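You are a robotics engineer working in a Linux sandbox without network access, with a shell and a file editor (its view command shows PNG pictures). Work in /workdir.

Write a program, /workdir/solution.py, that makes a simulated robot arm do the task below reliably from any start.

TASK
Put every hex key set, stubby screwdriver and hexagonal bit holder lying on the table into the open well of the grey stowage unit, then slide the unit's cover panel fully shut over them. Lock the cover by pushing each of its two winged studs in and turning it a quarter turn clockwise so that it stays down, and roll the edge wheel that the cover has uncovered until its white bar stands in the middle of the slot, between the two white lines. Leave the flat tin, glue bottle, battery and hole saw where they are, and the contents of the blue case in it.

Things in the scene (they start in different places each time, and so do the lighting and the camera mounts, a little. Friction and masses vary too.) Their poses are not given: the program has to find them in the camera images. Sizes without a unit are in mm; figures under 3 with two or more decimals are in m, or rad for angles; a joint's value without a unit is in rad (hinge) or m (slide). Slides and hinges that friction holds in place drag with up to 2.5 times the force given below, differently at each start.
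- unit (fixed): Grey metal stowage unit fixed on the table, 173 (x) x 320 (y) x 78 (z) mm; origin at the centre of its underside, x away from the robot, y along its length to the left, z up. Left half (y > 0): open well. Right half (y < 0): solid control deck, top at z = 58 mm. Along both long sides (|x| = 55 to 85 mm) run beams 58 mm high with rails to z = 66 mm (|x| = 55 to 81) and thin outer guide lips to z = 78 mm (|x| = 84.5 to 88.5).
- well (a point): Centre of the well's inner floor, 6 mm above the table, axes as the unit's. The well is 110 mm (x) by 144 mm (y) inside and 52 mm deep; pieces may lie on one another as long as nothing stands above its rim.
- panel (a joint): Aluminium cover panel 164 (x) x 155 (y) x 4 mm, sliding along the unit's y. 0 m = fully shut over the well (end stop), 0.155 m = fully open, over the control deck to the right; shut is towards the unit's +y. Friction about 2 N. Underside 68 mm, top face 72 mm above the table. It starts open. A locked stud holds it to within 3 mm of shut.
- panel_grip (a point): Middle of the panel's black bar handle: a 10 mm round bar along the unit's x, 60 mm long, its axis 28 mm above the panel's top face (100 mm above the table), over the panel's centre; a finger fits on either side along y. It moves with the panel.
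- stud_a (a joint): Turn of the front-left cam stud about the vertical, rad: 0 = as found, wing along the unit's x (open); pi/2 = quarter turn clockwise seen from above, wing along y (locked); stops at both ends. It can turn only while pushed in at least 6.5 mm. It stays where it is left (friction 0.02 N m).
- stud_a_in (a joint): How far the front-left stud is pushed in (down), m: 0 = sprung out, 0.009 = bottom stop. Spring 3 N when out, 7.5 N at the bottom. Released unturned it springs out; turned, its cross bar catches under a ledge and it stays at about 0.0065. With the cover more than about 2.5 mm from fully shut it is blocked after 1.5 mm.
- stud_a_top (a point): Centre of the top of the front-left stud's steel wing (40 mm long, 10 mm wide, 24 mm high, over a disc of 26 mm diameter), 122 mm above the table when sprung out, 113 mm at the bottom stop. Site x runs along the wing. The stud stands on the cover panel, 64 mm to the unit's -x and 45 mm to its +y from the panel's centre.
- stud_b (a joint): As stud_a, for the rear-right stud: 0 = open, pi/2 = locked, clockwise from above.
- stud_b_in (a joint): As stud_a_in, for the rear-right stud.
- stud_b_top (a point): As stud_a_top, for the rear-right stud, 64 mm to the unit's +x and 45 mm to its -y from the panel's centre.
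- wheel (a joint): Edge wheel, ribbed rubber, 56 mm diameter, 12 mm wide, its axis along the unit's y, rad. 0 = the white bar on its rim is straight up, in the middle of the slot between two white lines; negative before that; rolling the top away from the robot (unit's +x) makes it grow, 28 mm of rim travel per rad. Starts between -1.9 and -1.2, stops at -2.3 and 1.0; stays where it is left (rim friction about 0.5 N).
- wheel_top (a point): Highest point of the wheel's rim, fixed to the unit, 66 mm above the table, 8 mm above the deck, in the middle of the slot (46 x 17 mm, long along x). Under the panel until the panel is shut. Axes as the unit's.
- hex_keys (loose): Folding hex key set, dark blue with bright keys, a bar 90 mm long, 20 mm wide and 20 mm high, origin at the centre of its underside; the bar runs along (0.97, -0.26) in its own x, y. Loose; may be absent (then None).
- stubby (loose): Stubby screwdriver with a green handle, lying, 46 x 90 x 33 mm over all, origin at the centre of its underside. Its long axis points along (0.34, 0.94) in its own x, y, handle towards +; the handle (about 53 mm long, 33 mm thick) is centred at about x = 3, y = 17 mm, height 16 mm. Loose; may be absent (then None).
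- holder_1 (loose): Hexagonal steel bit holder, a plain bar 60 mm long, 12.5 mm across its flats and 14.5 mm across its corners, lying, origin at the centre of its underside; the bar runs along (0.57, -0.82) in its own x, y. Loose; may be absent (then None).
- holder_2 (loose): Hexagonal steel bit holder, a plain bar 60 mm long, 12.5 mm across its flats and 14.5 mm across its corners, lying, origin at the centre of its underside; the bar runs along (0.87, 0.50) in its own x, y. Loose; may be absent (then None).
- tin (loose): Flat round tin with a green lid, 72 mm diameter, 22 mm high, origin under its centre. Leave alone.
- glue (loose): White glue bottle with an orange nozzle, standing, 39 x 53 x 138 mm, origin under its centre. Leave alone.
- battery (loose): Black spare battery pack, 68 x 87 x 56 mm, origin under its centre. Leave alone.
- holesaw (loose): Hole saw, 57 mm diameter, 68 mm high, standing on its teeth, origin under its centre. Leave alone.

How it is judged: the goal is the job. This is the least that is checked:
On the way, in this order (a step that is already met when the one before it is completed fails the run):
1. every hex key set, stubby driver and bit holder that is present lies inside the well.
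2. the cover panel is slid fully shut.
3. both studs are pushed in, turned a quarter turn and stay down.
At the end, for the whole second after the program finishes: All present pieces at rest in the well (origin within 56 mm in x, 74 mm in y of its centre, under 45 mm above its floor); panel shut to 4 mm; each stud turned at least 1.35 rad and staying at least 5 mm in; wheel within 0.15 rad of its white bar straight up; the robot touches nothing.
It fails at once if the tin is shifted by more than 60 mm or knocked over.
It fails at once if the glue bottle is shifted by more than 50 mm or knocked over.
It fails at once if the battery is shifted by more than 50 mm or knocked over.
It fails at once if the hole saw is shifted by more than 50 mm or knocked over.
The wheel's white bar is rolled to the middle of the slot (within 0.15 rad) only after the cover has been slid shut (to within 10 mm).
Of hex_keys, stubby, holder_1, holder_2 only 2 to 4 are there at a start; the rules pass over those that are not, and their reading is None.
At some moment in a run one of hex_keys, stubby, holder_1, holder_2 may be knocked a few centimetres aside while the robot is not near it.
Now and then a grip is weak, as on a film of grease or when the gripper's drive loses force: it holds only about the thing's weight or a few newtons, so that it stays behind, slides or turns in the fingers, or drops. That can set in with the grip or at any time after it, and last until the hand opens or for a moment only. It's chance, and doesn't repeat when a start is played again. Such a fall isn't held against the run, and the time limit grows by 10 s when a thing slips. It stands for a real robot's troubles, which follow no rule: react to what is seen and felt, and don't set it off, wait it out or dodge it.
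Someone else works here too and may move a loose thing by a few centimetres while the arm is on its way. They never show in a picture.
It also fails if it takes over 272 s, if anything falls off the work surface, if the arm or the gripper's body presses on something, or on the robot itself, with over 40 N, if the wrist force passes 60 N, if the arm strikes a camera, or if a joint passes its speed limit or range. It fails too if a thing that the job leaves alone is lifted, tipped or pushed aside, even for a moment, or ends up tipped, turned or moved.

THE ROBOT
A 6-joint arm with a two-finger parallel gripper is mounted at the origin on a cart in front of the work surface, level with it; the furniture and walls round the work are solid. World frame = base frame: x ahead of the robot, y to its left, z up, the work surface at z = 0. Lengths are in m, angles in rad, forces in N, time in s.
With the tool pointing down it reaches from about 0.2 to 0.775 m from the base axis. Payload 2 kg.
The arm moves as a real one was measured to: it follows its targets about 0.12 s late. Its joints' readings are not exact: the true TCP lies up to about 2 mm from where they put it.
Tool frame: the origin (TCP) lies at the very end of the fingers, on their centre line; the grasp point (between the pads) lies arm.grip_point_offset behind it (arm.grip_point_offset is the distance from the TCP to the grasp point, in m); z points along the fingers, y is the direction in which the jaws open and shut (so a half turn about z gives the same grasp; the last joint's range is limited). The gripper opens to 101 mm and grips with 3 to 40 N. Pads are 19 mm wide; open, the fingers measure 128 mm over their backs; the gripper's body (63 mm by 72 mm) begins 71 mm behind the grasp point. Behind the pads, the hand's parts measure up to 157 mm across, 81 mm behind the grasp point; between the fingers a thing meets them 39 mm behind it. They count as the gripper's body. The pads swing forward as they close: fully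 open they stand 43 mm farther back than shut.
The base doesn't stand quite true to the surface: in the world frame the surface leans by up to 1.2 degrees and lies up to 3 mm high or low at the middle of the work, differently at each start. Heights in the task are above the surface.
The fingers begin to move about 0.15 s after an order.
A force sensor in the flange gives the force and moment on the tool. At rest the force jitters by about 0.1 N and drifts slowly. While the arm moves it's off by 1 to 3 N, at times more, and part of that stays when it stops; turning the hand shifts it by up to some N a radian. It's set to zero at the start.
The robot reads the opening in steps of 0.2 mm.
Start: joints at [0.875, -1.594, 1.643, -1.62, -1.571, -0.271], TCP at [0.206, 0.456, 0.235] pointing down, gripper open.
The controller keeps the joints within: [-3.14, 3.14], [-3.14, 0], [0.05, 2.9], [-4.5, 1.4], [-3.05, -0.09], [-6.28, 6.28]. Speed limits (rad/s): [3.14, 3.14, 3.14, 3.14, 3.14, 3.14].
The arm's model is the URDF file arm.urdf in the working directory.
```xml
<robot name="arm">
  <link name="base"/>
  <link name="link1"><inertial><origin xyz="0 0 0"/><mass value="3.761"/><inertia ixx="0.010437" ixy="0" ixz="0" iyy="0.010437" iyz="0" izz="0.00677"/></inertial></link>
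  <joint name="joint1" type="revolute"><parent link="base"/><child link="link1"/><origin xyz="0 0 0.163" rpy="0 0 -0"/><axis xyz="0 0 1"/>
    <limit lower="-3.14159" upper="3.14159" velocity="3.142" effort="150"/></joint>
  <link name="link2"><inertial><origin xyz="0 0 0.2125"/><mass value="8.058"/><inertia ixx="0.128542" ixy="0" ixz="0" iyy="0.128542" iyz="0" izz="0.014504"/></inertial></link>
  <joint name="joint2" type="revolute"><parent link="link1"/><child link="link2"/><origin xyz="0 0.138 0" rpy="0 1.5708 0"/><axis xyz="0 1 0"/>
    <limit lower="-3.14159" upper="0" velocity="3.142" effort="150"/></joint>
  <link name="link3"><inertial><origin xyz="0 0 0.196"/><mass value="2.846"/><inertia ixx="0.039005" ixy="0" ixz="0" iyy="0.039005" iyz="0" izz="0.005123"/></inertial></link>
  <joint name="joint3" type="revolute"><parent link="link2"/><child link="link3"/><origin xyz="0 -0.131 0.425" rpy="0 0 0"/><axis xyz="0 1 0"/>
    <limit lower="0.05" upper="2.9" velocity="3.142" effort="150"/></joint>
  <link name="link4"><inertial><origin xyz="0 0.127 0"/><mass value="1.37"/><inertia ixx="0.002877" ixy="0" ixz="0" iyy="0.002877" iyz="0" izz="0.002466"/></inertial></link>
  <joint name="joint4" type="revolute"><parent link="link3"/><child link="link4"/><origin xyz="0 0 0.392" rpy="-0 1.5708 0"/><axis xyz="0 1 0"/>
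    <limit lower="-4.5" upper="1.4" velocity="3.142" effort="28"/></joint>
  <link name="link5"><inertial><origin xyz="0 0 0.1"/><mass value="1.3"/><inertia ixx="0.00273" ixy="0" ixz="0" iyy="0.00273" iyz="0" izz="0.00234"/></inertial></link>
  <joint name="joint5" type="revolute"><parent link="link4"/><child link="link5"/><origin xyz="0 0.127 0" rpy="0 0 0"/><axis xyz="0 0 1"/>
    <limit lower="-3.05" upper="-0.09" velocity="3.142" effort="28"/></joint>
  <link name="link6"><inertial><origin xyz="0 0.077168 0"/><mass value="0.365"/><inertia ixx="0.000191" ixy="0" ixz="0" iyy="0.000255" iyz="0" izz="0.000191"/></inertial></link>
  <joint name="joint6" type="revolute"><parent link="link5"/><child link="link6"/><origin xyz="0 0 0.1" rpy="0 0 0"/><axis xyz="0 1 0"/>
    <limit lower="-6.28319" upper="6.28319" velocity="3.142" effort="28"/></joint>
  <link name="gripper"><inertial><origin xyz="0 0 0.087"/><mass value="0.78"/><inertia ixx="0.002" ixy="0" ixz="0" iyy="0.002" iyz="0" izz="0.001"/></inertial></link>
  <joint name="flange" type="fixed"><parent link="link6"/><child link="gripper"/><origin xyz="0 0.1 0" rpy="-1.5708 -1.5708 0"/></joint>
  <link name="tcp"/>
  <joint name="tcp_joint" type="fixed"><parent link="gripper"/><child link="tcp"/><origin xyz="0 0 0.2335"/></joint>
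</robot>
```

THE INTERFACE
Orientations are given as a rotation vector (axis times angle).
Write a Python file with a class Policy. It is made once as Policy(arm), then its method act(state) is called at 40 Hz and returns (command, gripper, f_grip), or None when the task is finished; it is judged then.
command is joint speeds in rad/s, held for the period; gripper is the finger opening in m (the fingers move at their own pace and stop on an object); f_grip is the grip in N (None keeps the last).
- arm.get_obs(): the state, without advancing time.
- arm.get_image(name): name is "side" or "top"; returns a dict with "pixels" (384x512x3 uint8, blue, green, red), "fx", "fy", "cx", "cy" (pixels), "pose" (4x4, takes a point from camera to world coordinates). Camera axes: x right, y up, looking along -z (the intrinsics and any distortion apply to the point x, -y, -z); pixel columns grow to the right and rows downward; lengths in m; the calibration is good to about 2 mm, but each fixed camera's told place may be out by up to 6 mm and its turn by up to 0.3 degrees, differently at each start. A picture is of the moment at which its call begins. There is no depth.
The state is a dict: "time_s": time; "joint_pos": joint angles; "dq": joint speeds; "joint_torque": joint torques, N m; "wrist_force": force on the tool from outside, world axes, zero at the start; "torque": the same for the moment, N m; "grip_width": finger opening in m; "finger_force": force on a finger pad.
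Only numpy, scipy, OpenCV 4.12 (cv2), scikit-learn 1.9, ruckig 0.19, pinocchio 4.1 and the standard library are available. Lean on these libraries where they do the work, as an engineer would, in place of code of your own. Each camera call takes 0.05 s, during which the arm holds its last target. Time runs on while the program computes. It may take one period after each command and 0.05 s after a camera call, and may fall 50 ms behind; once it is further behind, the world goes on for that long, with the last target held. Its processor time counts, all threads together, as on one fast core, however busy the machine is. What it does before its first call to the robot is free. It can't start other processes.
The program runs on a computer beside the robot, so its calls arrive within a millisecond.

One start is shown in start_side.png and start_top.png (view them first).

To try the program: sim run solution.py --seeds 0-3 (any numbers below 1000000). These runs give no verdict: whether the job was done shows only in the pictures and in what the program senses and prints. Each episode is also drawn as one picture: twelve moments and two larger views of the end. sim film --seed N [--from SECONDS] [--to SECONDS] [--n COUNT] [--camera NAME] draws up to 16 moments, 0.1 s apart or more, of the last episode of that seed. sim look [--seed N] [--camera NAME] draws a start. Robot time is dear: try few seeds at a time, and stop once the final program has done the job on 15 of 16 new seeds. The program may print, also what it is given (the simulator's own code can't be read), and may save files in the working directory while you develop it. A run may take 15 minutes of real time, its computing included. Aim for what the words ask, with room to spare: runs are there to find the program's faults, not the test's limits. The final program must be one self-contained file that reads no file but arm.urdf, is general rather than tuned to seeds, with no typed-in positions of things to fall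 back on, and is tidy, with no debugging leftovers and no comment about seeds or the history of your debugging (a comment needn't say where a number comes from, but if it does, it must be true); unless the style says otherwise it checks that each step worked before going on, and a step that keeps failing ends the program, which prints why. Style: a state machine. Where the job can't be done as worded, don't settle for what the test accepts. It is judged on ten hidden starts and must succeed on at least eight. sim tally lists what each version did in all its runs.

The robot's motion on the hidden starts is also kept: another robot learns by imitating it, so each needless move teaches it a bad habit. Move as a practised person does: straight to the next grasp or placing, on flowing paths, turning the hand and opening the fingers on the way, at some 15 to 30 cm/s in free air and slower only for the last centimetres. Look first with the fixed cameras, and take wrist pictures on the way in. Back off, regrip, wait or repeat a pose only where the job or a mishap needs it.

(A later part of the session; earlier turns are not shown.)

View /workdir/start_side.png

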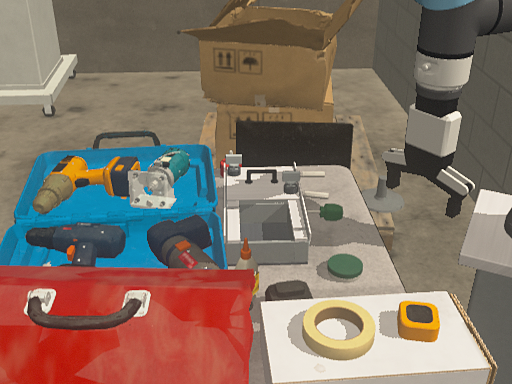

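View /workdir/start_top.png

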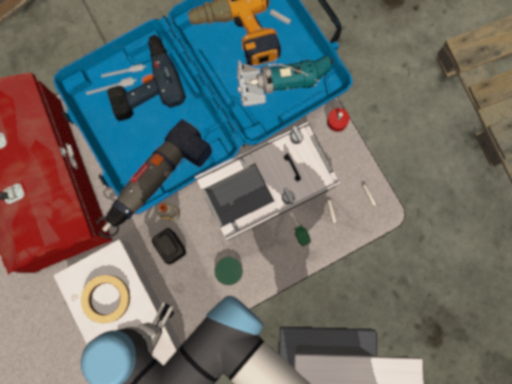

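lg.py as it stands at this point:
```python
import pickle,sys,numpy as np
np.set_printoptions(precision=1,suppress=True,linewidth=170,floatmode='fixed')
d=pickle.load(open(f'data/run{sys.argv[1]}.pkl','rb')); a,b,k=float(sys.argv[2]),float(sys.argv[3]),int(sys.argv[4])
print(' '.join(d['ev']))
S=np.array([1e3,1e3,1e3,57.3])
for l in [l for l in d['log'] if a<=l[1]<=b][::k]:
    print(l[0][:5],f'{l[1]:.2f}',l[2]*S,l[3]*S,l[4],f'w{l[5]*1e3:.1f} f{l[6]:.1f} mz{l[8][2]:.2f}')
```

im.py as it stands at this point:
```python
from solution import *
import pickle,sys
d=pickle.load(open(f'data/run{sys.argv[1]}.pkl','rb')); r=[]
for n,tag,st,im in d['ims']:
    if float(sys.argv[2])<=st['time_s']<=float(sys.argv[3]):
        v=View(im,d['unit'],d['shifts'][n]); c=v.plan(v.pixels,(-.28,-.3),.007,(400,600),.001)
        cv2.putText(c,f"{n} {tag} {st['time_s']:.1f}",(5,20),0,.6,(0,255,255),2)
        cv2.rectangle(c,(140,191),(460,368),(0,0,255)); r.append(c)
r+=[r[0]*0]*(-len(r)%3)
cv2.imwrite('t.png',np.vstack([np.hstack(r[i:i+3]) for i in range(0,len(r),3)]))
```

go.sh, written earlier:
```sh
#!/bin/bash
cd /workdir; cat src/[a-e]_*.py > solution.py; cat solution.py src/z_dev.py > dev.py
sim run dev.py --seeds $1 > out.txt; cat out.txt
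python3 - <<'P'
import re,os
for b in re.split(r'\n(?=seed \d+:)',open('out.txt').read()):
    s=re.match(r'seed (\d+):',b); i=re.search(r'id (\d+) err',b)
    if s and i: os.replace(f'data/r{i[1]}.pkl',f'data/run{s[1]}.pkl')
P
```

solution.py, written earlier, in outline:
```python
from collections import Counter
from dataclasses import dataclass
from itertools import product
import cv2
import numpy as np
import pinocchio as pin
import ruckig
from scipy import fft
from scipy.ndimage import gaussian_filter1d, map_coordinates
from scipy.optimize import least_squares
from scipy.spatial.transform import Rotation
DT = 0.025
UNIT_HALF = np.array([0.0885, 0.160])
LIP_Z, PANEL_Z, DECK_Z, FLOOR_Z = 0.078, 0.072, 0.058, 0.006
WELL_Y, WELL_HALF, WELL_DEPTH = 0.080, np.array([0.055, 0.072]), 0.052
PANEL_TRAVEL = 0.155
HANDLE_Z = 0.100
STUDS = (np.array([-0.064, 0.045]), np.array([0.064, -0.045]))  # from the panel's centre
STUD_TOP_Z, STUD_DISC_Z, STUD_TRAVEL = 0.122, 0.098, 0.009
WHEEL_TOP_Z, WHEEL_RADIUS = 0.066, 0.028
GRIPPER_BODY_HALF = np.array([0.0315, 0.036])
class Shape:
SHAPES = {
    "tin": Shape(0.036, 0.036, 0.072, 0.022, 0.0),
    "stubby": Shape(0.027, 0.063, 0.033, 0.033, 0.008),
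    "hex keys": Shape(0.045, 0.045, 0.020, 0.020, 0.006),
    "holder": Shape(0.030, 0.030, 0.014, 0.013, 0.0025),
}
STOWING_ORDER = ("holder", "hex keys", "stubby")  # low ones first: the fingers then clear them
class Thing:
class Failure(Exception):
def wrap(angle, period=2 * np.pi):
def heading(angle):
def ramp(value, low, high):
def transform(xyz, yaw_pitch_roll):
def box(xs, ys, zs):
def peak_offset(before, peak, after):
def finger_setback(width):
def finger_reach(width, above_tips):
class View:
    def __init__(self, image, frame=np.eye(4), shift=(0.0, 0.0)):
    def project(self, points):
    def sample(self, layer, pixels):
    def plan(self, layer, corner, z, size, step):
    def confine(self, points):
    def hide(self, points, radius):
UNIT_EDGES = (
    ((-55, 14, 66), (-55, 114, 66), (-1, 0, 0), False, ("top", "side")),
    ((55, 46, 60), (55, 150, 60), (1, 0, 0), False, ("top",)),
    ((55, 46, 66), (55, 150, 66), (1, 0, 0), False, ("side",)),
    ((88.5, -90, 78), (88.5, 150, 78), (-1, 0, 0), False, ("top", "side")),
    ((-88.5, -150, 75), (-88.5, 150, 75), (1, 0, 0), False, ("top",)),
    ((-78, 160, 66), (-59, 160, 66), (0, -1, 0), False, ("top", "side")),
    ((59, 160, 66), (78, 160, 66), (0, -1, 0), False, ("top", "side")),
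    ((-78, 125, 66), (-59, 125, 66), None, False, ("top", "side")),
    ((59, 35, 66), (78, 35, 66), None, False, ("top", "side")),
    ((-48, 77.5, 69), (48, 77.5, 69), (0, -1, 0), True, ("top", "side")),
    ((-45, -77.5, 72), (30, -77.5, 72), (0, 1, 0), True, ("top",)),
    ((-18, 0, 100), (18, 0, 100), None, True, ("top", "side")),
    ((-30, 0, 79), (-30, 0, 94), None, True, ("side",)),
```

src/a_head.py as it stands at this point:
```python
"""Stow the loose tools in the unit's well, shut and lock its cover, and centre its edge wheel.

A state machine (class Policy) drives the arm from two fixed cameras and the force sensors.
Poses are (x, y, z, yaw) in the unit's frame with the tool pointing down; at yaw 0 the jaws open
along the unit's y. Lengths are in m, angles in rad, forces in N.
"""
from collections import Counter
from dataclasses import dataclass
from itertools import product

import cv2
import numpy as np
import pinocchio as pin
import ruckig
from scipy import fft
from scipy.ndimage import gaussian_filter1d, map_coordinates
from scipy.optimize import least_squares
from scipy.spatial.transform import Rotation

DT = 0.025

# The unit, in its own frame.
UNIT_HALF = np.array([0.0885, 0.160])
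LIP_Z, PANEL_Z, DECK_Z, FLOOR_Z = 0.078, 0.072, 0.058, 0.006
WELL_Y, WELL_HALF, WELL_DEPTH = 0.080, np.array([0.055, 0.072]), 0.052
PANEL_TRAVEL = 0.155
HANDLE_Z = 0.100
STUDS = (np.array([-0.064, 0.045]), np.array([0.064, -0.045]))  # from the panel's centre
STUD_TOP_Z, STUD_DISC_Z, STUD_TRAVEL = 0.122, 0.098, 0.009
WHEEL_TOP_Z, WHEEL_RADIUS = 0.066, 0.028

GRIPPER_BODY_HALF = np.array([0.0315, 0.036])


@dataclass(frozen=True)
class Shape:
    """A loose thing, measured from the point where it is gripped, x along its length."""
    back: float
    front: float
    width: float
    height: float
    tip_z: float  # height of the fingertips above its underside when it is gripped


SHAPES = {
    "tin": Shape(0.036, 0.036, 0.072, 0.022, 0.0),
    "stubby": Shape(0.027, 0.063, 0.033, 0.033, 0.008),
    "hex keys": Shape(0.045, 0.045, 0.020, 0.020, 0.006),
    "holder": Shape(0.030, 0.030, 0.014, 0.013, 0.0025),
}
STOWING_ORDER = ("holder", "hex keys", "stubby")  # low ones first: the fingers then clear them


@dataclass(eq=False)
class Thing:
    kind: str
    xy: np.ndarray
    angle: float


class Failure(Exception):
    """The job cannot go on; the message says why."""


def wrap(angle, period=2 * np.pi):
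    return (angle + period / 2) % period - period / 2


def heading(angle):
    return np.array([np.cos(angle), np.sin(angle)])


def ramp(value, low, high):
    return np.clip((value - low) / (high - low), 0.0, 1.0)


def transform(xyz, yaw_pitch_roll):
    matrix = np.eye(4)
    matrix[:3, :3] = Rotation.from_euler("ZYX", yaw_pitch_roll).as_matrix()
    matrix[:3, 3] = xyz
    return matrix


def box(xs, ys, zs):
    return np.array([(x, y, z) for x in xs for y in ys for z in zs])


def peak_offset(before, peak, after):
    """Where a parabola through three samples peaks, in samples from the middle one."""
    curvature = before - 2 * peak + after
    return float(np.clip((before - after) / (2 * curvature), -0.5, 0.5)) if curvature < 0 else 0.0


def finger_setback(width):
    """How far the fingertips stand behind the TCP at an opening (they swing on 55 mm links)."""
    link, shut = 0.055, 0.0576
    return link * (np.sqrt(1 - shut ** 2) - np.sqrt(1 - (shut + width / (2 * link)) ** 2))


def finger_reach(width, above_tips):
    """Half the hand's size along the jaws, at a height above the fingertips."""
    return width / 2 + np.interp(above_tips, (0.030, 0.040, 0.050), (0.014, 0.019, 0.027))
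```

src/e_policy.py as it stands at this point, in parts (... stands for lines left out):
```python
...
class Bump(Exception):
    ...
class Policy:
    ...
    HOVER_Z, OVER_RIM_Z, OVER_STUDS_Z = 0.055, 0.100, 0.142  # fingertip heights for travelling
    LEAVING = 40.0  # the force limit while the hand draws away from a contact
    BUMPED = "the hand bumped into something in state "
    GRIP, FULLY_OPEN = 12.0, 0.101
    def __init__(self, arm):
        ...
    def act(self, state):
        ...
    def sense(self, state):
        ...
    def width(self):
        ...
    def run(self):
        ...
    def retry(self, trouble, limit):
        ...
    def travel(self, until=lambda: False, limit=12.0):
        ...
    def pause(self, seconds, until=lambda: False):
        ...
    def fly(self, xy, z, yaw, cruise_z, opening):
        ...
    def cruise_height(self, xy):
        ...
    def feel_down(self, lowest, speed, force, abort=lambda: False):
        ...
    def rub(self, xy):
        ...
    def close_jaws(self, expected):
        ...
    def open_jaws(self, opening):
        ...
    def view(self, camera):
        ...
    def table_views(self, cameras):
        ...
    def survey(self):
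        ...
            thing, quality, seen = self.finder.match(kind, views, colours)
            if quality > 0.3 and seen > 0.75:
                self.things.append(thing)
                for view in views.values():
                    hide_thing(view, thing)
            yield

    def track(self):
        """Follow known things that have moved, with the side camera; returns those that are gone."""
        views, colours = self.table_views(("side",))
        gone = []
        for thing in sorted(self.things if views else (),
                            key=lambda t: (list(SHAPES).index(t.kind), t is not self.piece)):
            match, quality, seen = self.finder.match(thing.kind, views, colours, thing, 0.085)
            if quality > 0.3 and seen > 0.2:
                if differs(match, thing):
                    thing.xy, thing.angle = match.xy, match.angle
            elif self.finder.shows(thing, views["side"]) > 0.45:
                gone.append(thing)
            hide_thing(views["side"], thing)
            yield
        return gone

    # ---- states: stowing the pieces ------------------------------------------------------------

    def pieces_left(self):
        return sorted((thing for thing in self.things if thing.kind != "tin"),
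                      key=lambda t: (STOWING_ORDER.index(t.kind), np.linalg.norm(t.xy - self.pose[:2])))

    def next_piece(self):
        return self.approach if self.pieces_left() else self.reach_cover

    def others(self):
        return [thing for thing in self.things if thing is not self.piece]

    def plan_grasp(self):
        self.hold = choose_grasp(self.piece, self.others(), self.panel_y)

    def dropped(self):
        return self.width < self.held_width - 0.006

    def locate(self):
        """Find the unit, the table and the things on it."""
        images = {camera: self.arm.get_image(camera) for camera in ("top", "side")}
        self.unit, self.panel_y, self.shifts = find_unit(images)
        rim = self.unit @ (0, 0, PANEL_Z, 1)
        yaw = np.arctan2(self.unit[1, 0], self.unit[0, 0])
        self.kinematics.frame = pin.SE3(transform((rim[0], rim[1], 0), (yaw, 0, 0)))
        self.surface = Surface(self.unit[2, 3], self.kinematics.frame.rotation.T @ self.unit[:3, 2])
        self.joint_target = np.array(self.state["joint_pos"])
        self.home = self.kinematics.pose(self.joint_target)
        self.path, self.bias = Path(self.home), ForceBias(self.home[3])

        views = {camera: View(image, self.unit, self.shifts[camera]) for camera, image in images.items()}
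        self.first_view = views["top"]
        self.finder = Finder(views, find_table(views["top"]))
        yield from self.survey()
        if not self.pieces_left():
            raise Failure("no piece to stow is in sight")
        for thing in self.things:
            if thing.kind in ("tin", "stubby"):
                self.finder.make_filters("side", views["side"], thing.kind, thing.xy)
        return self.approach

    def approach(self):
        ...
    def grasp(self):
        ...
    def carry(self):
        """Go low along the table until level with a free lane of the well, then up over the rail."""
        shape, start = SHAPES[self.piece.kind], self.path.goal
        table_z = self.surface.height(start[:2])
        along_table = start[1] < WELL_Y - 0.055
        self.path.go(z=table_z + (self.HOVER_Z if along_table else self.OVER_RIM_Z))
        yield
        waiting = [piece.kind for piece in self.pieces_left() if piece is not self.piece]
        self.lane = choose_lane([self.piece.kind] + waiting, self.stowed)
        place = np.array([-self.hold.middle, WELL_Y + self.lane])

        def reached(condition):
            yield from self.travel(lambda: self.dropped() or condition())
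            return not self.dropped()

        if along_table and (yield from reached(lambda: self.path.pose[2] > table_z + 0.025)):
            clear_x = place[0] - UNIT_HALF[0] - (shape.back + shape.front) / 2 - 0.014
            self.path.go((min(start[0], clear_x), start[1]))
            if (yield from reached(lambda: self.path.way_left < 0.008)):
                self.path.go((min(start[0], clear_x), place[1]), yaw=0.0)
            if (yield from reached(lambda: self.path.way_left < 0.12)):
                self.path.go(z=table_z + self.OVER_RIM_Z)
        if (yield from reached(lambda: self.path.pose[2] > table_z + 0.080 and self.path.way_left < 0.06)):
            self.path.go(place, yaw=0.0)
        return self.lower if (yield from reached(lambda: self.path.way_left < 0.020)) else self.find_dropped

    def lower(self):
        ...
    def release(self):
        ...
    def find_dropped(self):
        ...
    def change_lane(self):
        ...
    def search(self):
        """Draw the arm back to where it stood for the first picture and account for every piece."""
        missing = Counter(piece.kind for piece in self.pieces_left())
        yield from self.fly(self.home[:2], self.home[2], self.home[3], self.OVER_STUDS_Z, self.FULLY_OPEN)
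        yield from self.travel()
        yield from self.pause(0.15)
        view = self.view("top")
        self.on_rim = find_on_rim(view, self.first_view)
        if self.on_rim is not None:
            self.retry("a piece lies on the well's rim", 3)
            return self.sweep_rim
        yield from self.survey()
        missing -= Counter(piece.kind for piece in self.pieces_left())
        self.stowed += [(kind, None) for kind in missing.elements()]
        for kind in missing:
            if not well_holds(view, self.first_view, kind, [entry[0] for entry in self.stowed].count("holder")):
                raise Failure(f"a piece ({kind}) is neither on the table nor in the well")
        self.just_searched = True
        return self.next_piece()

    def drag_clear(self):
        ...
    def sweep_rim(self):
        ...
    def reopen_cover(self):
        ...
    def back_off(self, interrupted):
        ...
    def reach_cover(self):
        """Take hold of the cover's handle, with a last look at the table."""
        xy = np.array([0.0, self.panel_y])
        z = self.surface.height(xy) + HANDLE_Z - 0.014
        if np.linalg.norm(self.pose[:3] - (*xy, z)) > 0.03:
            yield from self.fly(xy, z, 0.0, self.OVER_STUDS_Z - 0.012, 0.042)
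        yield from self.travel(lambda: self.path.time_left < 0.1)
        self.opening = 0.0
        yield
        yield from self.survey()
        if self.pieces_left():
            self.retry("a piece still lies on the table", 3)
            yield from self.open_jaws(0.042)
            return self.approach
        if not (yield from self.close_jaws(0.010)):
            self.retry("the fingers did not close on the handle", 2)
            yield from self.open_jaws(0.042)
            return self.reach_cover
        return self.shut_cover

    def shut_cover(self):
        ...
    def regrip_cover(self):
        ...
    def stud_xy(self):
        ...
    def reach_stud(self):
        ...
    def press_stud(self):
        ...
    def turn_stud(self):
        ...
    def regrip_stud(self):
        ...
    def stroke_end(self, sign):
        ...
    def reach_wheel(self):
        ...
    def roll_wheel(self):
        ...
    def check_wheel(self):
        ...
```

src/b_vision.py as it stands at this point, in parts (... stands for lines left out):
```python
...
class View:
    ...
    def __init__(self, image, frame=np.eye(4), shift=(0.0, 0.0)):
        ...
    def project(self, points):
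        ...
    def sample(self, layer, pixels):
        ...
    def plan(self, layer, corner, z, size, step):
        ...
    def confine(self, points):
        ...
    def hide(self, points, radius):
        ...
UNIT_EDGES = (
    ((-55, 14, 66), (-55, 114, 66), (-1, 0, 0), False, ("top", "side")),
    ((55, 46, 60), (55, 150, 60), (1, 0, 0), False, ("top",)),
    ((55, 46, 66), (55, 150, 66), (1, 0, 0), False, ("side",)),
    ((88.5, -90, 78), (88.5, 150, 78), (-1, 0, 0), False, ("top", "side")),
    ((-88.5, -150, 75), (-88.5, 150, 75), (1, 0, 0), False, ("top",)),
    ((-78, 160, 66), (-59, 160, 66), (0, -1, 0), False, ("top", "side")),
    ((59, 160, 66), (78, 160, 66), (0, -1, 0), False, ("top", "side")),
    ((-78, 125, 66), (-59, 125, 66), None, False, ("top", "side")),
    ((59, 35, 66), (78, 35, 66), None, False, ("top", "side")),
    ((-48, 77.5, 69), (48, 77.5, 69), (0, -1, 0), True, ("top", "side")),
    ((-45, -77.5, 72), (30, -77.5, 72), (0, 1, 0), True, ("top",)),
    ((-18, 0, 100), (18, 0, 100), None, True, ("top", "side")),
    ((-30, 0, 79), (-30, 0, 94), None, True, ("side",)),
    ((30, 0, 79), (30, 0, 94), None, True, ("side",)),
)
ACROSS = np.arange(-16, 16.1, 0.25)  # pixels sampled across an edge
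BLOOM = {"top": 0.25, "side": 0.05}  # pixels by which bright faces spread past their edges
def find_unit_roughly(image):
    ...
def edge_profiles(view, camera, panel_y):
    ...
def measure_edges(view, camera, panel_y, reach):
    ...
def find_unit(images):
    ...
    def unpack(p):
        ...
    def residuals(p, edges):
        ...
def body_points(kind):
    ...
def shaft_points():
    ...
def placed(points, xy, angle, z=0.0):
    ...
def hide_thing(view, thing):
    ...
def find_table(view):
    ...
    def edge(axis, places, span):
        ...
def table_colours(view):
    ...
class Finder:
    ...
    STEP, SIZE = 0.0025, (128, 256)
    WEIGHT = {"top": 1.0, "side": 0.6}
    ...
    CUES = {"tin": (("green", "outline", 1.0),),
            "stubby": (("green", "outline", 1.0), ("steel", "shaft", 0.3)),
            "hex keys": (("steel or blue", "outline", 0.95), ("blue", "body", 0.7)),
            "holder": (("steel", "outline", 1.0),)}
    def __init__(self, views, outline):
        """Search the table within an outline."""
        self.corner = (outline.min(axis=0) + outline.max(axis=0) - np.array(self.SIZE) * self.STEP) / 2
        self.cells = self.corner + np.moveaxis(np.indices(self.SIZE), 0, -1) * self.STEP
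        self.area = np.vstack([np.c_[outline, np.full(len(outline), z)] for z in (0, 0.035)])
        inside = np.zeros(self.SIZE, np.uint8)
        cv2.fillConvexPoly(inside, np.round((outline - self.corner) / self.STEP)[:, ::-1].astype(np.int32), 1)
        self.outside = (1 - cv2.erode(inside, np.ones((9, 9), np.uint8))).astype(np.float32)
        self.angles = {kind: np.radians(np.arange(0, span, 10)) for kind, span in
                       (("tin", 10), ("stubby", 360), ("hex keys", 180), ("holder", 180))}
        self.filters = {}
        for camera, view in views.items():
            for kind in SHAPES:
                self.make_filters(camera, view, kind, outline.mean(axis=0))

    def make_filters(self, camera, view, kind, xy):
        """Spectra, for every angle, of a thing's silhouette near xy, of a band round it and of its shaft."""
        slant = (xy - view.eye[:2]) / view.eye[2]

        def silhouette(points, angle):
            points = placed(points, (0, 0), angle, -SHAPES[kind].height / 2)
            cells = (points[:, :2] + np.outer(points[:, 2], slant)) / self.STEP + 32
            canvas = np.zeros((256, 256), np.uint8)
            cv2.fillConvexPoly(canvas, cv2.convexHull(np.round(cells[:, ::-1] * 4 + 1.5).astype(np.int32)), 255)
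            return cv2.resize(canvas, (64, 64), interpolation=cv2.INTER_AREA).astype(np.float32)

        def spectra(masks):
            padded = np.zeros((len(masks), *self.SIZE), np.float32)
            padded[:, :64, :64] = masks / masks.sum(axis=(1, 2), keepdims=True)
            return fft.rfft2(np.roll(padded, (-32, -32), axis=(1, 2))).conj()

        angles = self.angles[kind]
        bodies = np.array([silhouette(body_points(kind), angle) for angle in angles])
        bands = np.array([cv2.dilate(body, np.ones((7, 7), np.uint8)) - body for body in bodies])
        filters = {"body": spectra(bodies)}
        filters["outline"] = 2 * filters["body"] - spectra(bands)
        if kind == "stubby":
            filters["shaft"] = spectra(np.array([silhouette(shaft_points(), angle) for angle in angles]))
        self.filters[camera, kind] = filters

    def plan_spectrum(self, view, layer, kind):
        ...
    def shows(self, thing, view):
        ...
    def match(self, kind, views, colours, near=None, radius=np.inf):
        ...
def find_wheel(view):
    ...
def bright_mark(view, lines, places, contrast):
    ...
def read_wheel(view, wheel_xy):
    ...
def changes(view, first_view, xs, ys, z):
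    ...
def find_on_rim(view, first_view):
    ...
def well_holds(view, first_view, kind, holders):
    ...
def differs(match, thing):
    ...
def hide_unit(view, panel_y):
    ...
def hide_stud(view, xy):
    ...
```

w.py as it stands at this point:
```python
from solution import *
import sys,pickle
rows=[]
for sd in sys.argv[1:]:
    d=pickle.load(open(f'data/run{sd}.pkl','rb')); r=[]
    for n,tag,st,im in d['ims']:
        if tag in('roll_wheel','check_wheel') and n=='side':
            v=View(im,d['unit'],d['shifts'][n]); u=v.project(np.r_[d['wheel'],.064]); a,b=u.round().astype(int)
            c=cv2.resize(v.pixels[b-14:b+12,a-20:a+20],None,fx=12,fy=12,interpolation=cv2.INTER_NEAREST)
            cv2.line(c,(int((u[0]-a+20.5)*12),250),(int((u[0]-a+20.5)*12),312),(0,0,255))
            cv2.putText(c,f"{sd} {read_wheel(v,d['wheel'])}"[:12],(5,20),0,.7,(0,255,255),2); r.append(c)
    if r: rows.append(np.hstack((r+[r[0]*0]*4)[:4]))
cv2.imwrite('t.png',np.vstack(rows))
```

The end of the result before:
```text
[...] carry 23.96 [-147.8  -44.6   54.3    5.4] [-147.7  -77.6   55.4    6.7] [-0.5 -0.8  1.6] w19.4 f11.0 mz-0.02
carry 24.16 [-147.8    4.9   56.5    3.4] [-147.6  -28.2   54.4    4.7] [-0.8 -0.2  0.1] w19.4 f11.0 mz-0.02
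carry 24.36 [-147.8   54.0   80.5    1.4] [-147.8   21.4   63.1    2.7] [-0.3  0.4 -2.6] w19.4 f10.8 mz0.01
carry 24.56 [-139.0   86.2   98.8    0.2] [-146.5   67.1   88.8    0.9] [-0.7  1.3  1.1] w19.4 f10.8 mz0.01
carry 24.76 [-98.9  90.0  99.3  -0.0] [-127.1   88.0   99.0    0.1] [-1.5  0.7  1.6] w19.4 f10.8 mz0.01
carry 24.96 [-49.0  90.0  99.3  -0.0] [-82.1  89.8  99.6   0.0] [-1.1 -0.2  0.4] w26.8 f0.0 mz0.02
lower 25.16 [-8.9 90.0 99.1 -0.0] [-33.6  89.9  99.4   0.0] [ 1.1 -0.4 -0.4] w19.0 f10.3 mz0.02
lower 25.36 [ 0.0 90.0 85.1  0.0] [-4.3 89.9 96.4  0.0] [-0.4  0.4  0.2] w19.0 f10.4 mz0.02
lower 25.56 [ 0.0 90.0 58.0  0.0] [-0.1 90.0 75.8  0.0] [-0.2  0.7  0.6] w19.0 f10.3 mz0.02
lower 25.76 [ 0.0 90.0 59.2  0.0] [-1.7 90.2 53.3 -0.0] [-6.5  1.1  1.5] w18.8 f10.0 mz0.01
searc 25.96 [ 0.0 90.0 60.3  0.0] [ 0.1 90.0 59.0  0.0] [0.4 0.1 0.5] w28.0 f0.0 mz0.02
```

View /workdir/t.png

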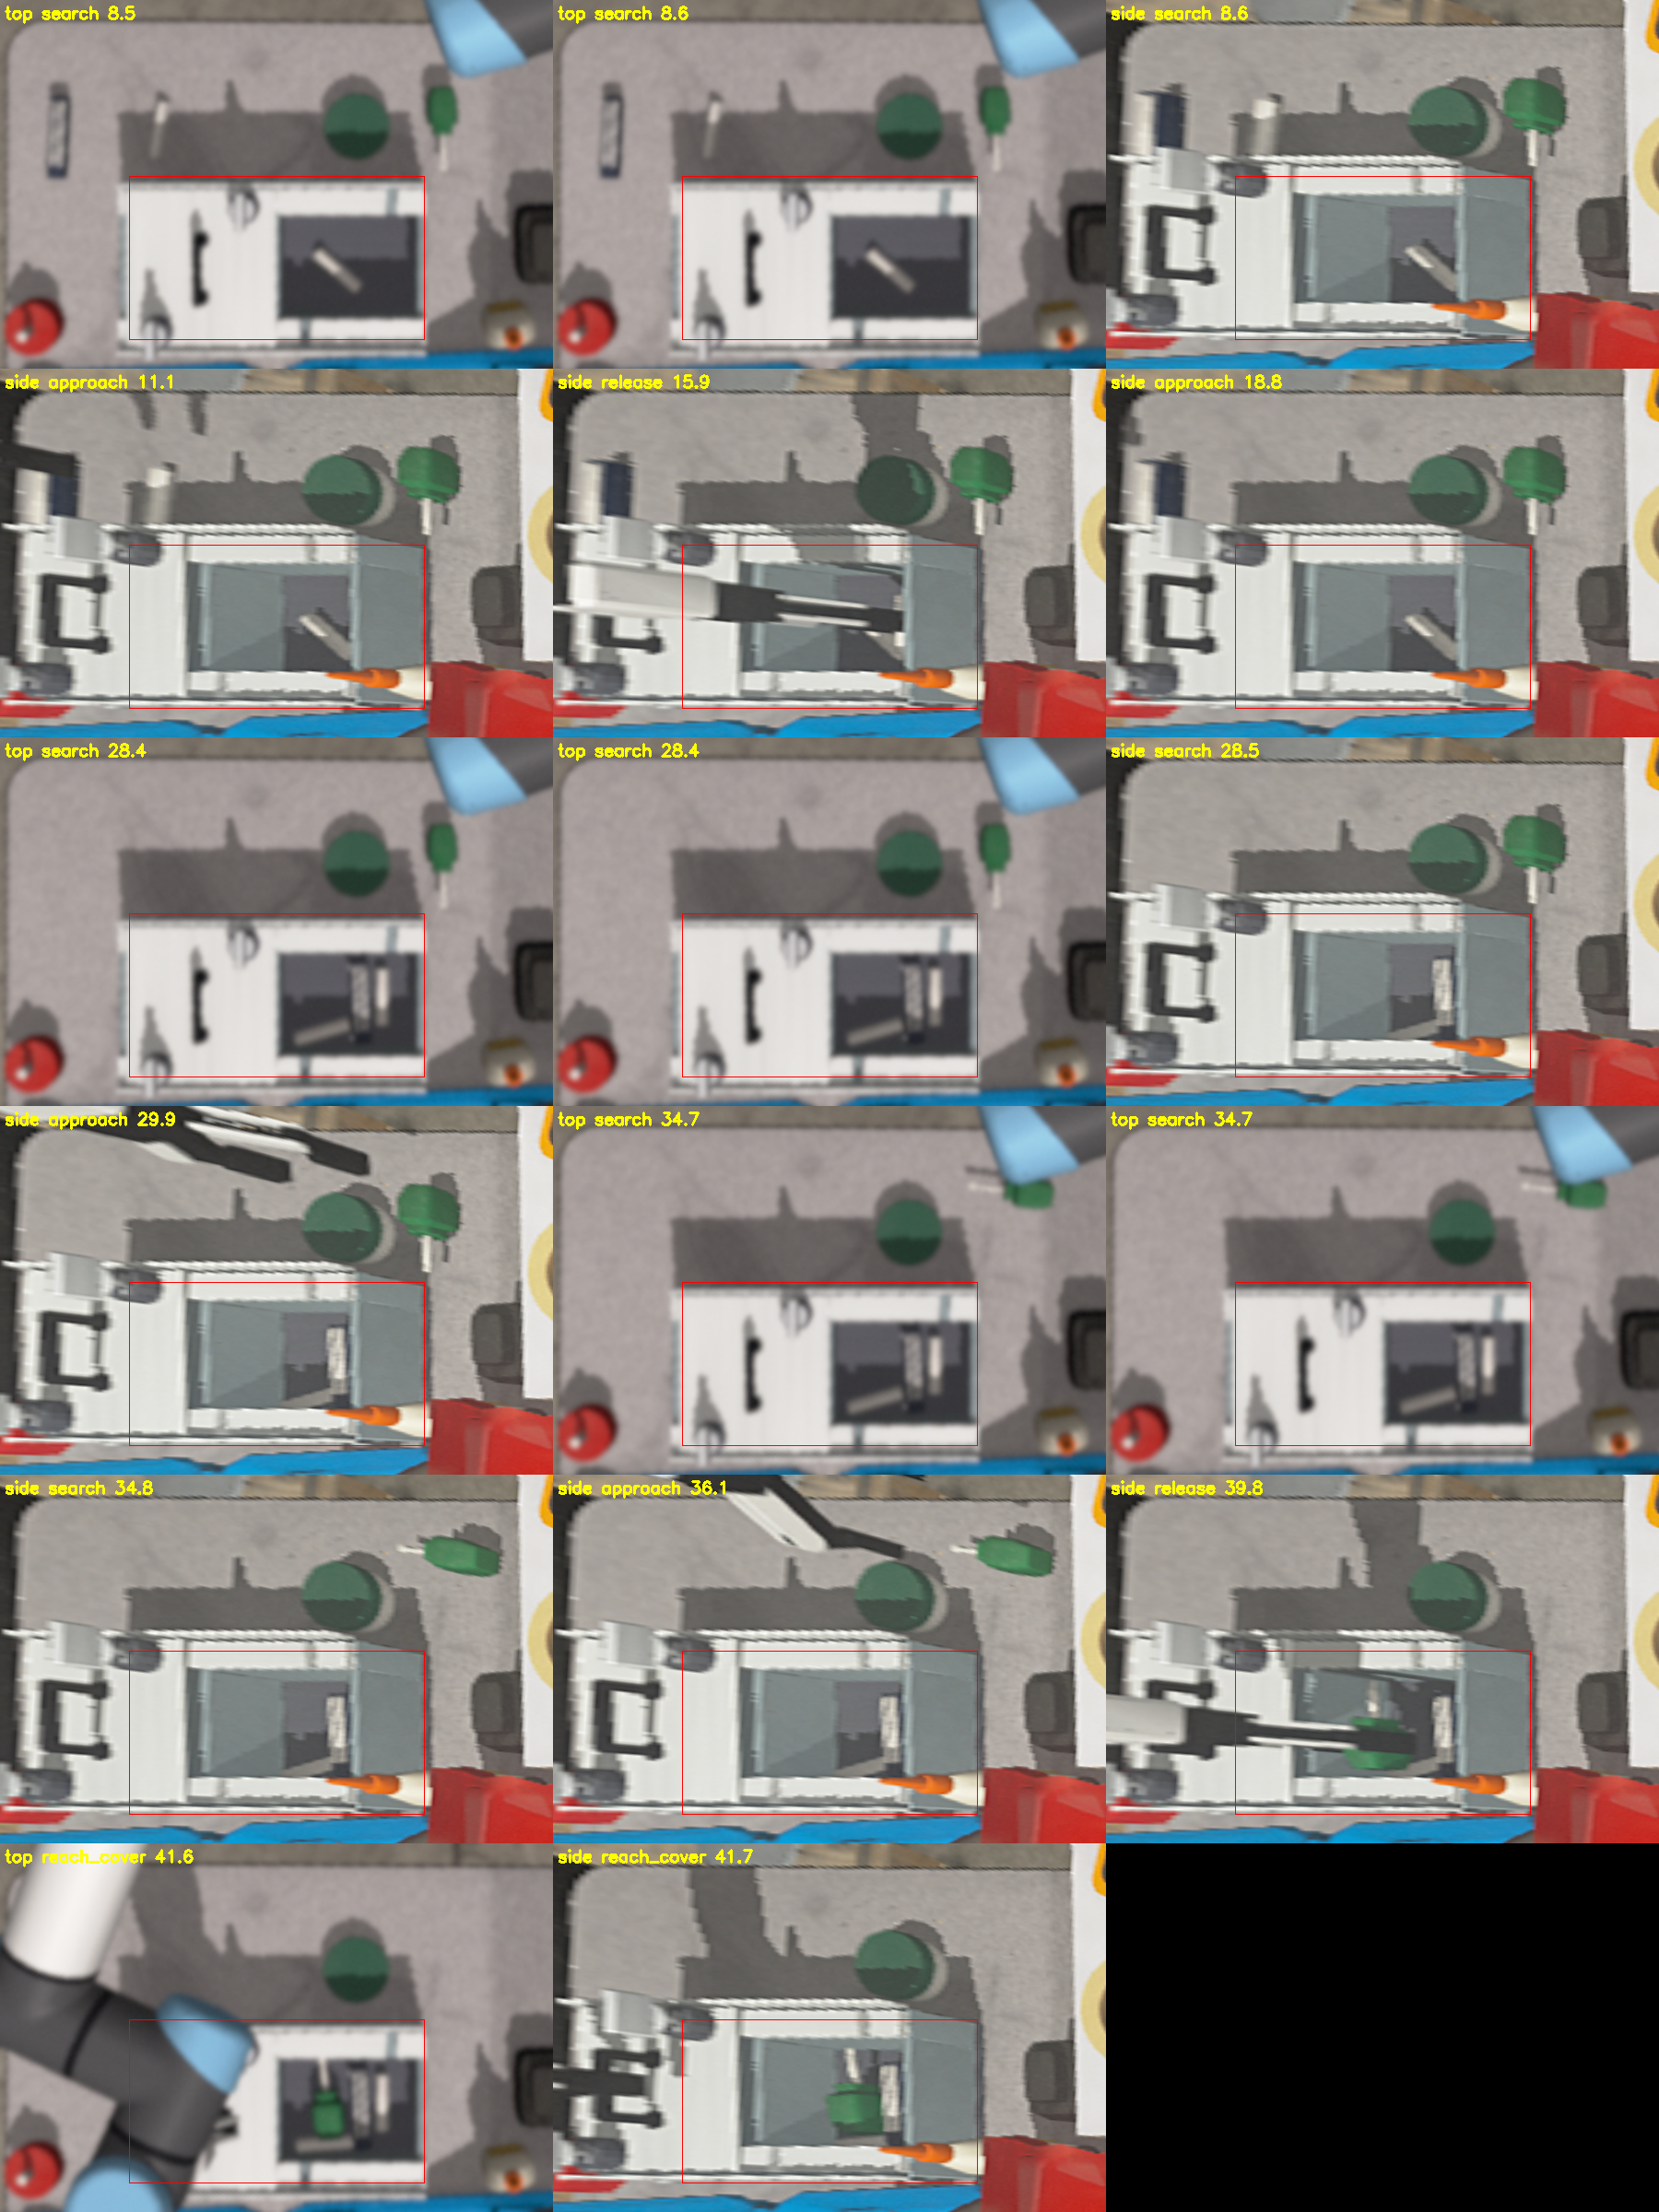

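```bash
cd /workdir; python3 - <<'E'
s=open('src/a_head.py').read()
s=s.replace('''    angle: float

''','''    angle: float
    surveyed: tuple = ()  # itself as both cameras last placed it, and as the side camera alone did then

''',1)
open('src/a_head.py','w').write(s)
s=open('src/e_policy.py').read()
a=s.index('    def track(self):'); b=s.index('    # ---- states: stowing')
s=s[:a]+'''    def track(self):
        """Follow known things that have moved, with the side camera; returns those it has lost."""
        views, colours = self.table_views(("side",))
        lost = []
        for thing in sorted(self.things if views else (),
                            key=lambda t: (list(SHAPES).index(t.kind), t is not self.piece)):
            match, quality, seen = self.finder.match(thing.kind, views, colours, thing, 0.085)
            found = quality > 0.3 and seen > 0.15
            if not thing.surveyed:
                thing.surveyed = (replace(thing), match) if found else (replace(thing),)
            elif found and not all(differs(match, pose) for pose in thing.surveyed):
                thing.xy, thing.angle = thing.surveyed[0].xy, thing.surveyed[0].angle
            elif found and seen > 0.3:
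                thing.xy, thing.angle = match.xy, match.angle
            elif self.finder.shows(thing, views["side"]) > 0.45:
                lost.append(thing)
            hide_thing(views["side"], thing)
            yield
        return lost

    def take_stock(self):
        """Survey the table, and note how the side camera alone sees each thing where it lies."""
        yield from self.survey()
        for thing in self.things:
            if thing.kind in ("tin", "stubby"):
                self.finder.make_filters("side", thing.kind, thing.xy)
        yield from self.track()

'''+s[b:]
s=s.replace('''        yield from self.survey()
        if not self.pieces_left():
            raise Failure("no piece to stow is in sight")
        for thing in self.things:
            if thing.kind in ("tin", "stubby"):
                self.finder.make_filters("side", views["side"], thing.kind, thing.xy)
''','''        yield from self.take_stock()
        if not self.pieces_left():
            raise Failure("no piece to stow is in sight")
''')
s=s.replace("        yield from self.survey()\n        missing -=","        yield from self.take_stock()\n        missing -=")
s=s.replace('''            self.retry("a piece still lies on the table", 3)
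            yield from self.open_jaws(0.042)
            return self.approach''','''            self.retry("a piece still lies on the table", 3)
            yield from self.open_jaws(0.042)
            yield from self.track()
            return self.approach''')
s=s.replace("        along_table = start[1] < WELL_Y - 0.055\n","        along_table, bumps = start[1] < WELL_Y - 0.055, self.tries[self.BUMPED + \"carry\"]\n        table_z += 0.045 * min(bumps, 1)  # after a collision, keep higher\n")
s=s.replace("/ 2 - 0.014\n","/ 2 - 0.020\n")
s=s.replace('''            self.path.go((min(start[0], clear_x), start[1]))
            if (yield from reached(lambda: self.path.way_left < 0.008)):
''','''            self.path.go((min(start[0], clear_x), start[1]))
            if (yield from reached(lambda: self.path.way_left < 0.020)):
''')
open('src/e_policy.py','w').write(s)
s=open('src/a_head.py').read().replace("import dataclass\n","import dataclass, replace\n")
open('src/a_head.py','w').write(s)
s=open('src/b_vision.py').read()
s=s.replace('''        self.filters = {}
        for camera, view in views.items():
            for kind in SHAPES:
                self.make_filters(camera, view, kind, outline.mean(axis=0))

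    def make_filters(self, camera, view, kind, xy):''','''        self.eyes = {camera: view.eye for camera, view in views.items()}
        self.filters = {}
        for camera, kind in product(views, SHAPES):
            self.make_filters(camera, kind, outline.mean(axis=0))

    def make_filters(self, camera, kind, xy):''').replace("slant = (xy - view.eye[:2]) / view.eye[2]","slant = (xy - self.eyes[camera][:2]) / self.eyes[camera][2]")
open('src/b_vision.py','w').write(s)
E
cat > inject.py <<'E'
N=Counter(); STOP=False
def inject(s,r): return r
_cg=choose_grasp
def choose_grasp(p,o,y):
    g=_cg(p,o,y)
    if p.kind=='holder' and not N['d']: N['d']=1; g.room=0
    if p.kind=='hex keys' and N['h']<2: N['h']+=1; g.middle+=.04
    return g
_cl=choose_lane
def choose_lane(k,st):
    if k[0]=='holder' and len(st)==1: return .03
    return _cl(k,st)
E
./go.sh 12; python3 lg.py 12 0 0 1; python3 im.py 12 0.6 55
```

```text
seed 12: ran (62.15 s, 0.2 s of it while the program computed)
  peaks (forces smoothed over 0.04 s; joint_speed as a share of its limit): {'wrist_N': 16.67, 'joint_speed': 0.65}; upsets: ['stubby knocked at 17.6 s']
  printed:
    0.7 s: there is no room for the fingers beside a piece
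    28.9 s: a piece met something before it was below the rim
    37.1 s: a piece met something before it was below the rim
    id 22303 err [-1.  -2.6] plane [  3.7  11.4 -12. ] wheel [ -1.  -79.5] stowed [('hol', -25), ('hol', 30), ('hex', None), ('stu', None)]
    peaks {'drag_clear': 13, 'grasp': 22, 'lower': 12, 'reach_cover': 11, 'shut_cover': 13, 'press_stud': 11, 'turn_stud': 20, 'roll_wheel': 13} vis 1.6 [ 7.2 -8.8] angles [-0.607, -0.027]
seed 12 drawn, picture: /workdir/pics/film_39_12.png
1 run
locate@0.0 approach@0.7 drag_clear@0.7 search@7.6 approach@10.4 grasp@12.2 carry@14.3 lower@15.8 release@16.7 approach@16.9 grasp@19.4 carry@20.8 lower@22.9 release@24.0 approach@24.2 grasp@26.0 carry@27.0 lower@28.4 search@29.1 approach@31.9 grasp@34.1 carry@35.1 lower@36.7 search@37.3 reach_cover@40.1 shut_cover@43.2 reach_stud@45.3 press_stud@46.6 turn_stud@47.5 reach_stud@50.0 press_stud@51.5 turn_stud@52.5 reach_wheel@55.0 roll_wheel@55.7 check_wheel@57.8 roll_wheel@58.5 check_wheel@59.8
locat 0.00 [-208.3  384.2  235.0   32.2] [206.1 455.6 235.0  65.7] [0.0 0.0 0.0] w100.8 f0.0 mz-0.01
```

```bash
cd /workdir; cat > tops.py <<'E'
import pickle,cv2,numpy as np,sys
from solution import *
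r=[]
for sd in sys.argv[2:]:
  d=pickle.load(open(f'data/run{sd}.pkl','rb')); last=-9
  for n,tag,st,im in d['ims']:
    if n=='top' and tag in sys.argv[1] and st['time_s']>last+1:
        last=st['time_s']; v=View(im,d['unit'],d['shifts'][n]); c=v.plan(v.pixels,(-.28,-.3),.03,(267,400),.0015)
        cv2.putText(c,f"{sd} {tag} {st['time_s']:.1f}",(5,20),0,.6,(0,255,255),2); r.append(c)
r+=[r[0]*0]*(-len(r)%4)
cv2.imwrite('t.png',np.vstack([np.hstack(r[i:i+4]) for i in range(0,len(r),4)]))
E
python3 tops.py locate,search,reach_cover 12; python3 lg.py 12 33.6 37.3 6
```

View /workdir/t.png

```text
locate@0.0 approach@0.7 drag_clear@0.7 search@7.6 approach@10.4 grasp@12.2 carry@14.3 lower@15.8 release@16.7 approach@16.9 grasp@19.4 carry@20.8 lower@22.9 release@24.0 approach@24.2 grasp@26.0 carry@27.0 lower@28.4 search@29.1 approach@31.9 grasp@34.1 carry@35.1 lower@36.7 search@37.3 reach_cover@40.1 shut_cover@43.2 reach_stud@45.3 press_stud@46.6 turn_stud@47.5 reach_stud@50.0 press_stud@51.5 turn_stud@52.5 reach_wheel@55.0 roll_wheel@55.7 check_wheel@57.8 roll_wheel@58.5 check_wheel@59.8
appro 33.60 [-171.0   27.3   96.5   46.9] [-173.9   58.2  108.5   45.6] [ 0.6  0.8 -1.6] w63.0 f0.0 mz0.01
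appro 33.75 [-167.4   -7.1   83.1   48.3] [-170.4   23.6   95.1   47.1] [ 1.1 -1.2  1.1] w63.0 f0.0 mz0.00
appro 33.90 [-164.7  -32.8   71.1   49.4] [-166.9   -9.9   82.0   48.4] [-0.6 -2.3  0.3] w63.0 f0.0 mz0.01
grasp 34.10 [-163.9  -40.9   58.4   49.7] [-164.5  -35.3   68.0   49.4] [ 1.6 -0.7 -0.3] w63.0 f0.0 mz0.02
grasp 34.25 [-163.9  -41.0   49.1   49.7] [-164.0  -40.4   57.7   49.7] [ 0.4 -0.4  0.8] w63.0 f0.0 mz0.01
grasp 34.40 [-163.9  -41.0   29.0   49.7] [-163.7  -41.1   46.4   49.7] [-0.1 -0.5  1.5] w63.0 f0.0 mz0.02
grasp 34.55 [-163.9  -41.0   10.4   49.7] [-163.8  -41.1   26.5   49.7] [ 0.7  0.1 -0.6] w63.0 f0.0 mz0.01
grasp 34.70 [-163.9  -41.0    6.6   49.7] [-164.1  -40.9   10.5   49.7] [ 0.1 -1.3 -0.6] w63.0 f0.0 mz0.01
grasp 34.85 [-163.9  -41.0    6.6   49.7] [-164.0  -41.0    6.9   49.7] [ 0.2 -0.9 -0.1] w58.0 f0.0 mz0.02
grasp 35.00 [-163.9  -41.0    6.6   49.7] [-163.9  -41.0    6.6   49.7] [-0.1 -0.3 -0.1] w39.0 f0.0 mz0.02
carry 35.15 [-163.9  -41.0    7.1   49.7] [-163.8  -41.1    6.8   49.7] [-0.4  0.3  2.9] w32.2 f11.8 mz0.02
carry 35.30 [-163.9  -41.0   18.5   49.7] [-164.1  -40.9    8.3   49.7] [-1.0 -0.5 -1.6] w32.2 f11.5 mz0.03
carry 35.45 [-164.3  -40.6   41.7   49.5] [-164.1  -40.9   21.7   49.7] [ 0.2  0.5 -0.7] w32.2 f11.5 mz0.02
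carry 35.60 [-169.8  -29.9   56.1   45.3] [-165.1  -39.5   43.4   49.0] [ 1.2 -1.3 -0.7] w32.2 f11.5 mz0.03
carry 35.75 [-171.5   -1.5   63.1   34.1] [-169.7  -26.2   55.8   43.7] [-2.6 -2.3 -1.4] w32.2 f11.5 mz0.03
carry 35.90 [-171.5   33.8   83.4   20.2] [-171.4    3.0   65.9   32.3] [ 0.7  0.5 -2.2] w32.2 f11.5 mz0.01
carry 36.05 [-167.6   66.3  100.0    7.4] [-171.0   37.6   85.6   18.7] [ 0.7  1.5 -0.4] w32.2 f11.5 mz0.00
carry 36.20 [-146.2   83.0  102.2    0.8] [-164.3   67.5   99.5    7.0] [0.4 1.3 2.6] w32.2 f11.5 mz-0.00
carry 36.35 [-110.3   85.0  102.2    0.0] [-141.2   82.1  102.3    1.2] [-0.3  0.7 -1.3] w32.2 f11.5 mz0.00
carry 36.50 [-73.0  85.0 102.2   0.0] [-106.1   84.7  102.5    0.1] [ 0.2  1.5 -1.3] w32.2 f11.5 mz0.02
carry 36.65 [-38.4  85.0 102.2   0.0] [-69.0  84.8 102.4   0.0] [0.6 0.7 0.1] w32.2 f11.5 mz0.02
lower 36.80 [-20.2  85.0  99.9   0.0] [-36.9  84.9 102.2   0.0] [1.5 0.7 1.5] w32.2 f11.5 mz0.02
lower 36.95 [-18.0  85.0  83.8   0.0] [-20.8  84.9  97.6   0.0] [0.1 0.1 0.6] w32.2 f11.5 mz0.01
lower 37.10 [-18.0  85.0  63.0   0.0] [-18.1  85.0  81.1   0.0] [1.5 0.9 4.4] w32.2 f12.0 mz-0.01
lower 37.25 [-18.0  85.0  78.1   0.0] [-18.1  85.0  74.6  -0.0] [-0.5 -0.4  0.5] w32.0 f11.1 mz0.01
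```

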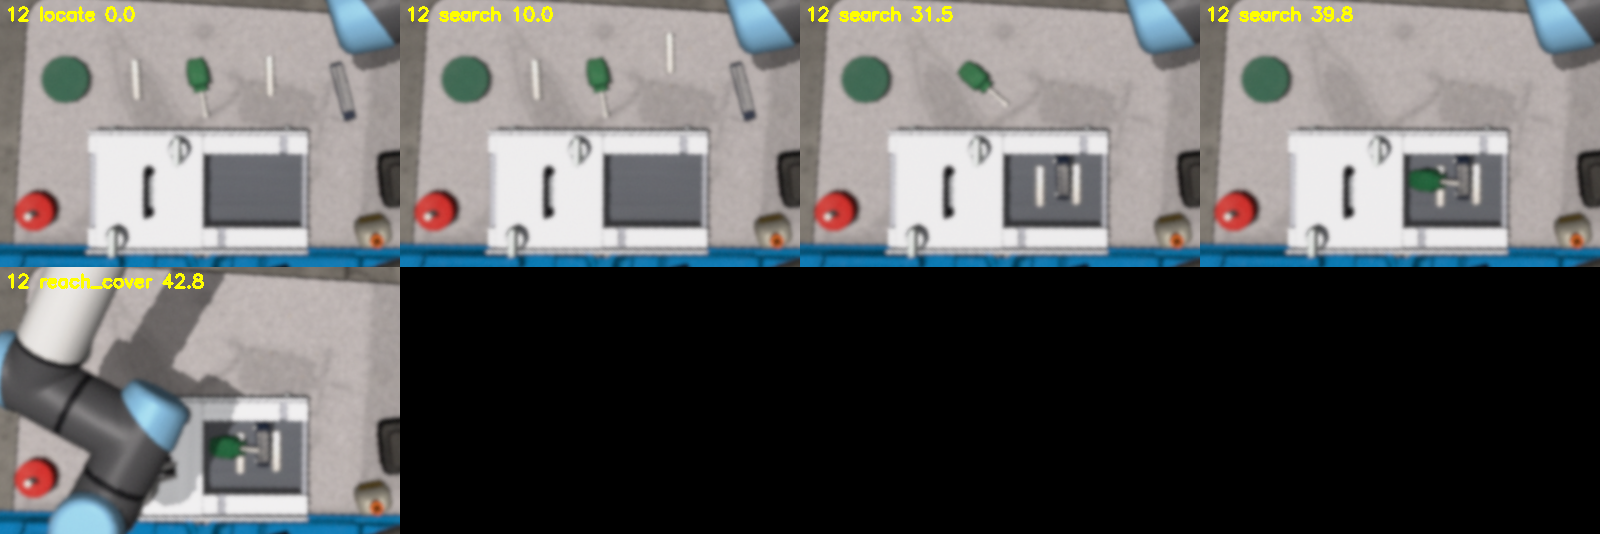

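```bash
cd /workdir; cat > inject.py <<'E'
N=Counter(); STOP=False
def inject(s,r): return r
_lw=_P.lower
def lower(s):
    if s.piece.kind=='holder' and not N['r']:
        N['r']=1; s.path.go((-.072,.085)); yield from s.travel(); s.path.go(z=s.surface.height((-.07,.08))+.086,speed=.03); yield from s.travel()
        yield from s.open_jaws(.025); yield from s.pause(.3); return s.search
    return (yield from _lw(s))
_P.lower=lower
_cl=choose_lane
def choose_lane(k,st):
    if k[0]=='stubby' and not N['l']:
        N['l']=1; i=[a for a,b in st].index('hex keys'); l=st[i][1]; st[i]=('hex keys',.06); return l
    return _cl(k,st)
E
./go.sh 13; python3 lg.py 13 0 0 1; python3 tops.py search,reach_cover 13
```

View /workdir/t.png

```text
seed 13: ran (42.55 s, 0.25 s of it while the program computed)
  peaks (forces smoothed over 0.04 s; joint_speed as a share of its limit): {'wrist_N': 18.28, 'joint_speed': 0.55}
  printed:
    id 61310 err [ 1.9 -2.6] plane [ 1.9  1.2 13.2] wheel [ -1.  -79.5] stowed [('hol', None), ('hex', 60), ('stu', 30)]
    peaks {'grasp': 21, 'reach_cover': 11, 'shut_cover': 13, 'press_stud': 10, 'turn_stud': 22, 'roll_wheel': 11} vis 2.9 [-1.1  7.4] angles [-0.174, -0.005]
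seed 13 drawn, picture: /workdir/pics/film_40_13.png
1 run
locate@0.0 approach@0.7 grasp@2.8 carry@5.0 lower@6.3 search@8.2 approach@10.9 grasp@12.3 carry@13.3 lower@14.8 release@15.6 approach@15.8 grasp@18.1 carry@19.1 lower@21.0 release@21.5 reach_cover@21.7 shut_cover@23.9 reach_stud@26.0 press_stud@27.3 turn_stud@28.1 reach_stud@30.6 press_stud@32.2 turn_stud@33.2 reach_wheel@35.7 roll_wheel@36.4 check_wheel@38.5 roll_wheel@39.2 check_wheel@40.2
locat 0.00 [-180.0  424.0  235.0   31.7] [206.1 455.6 235.0  65.7] [0.0 0.0 0.0] w100.8 f0.0 mz-0.00
```

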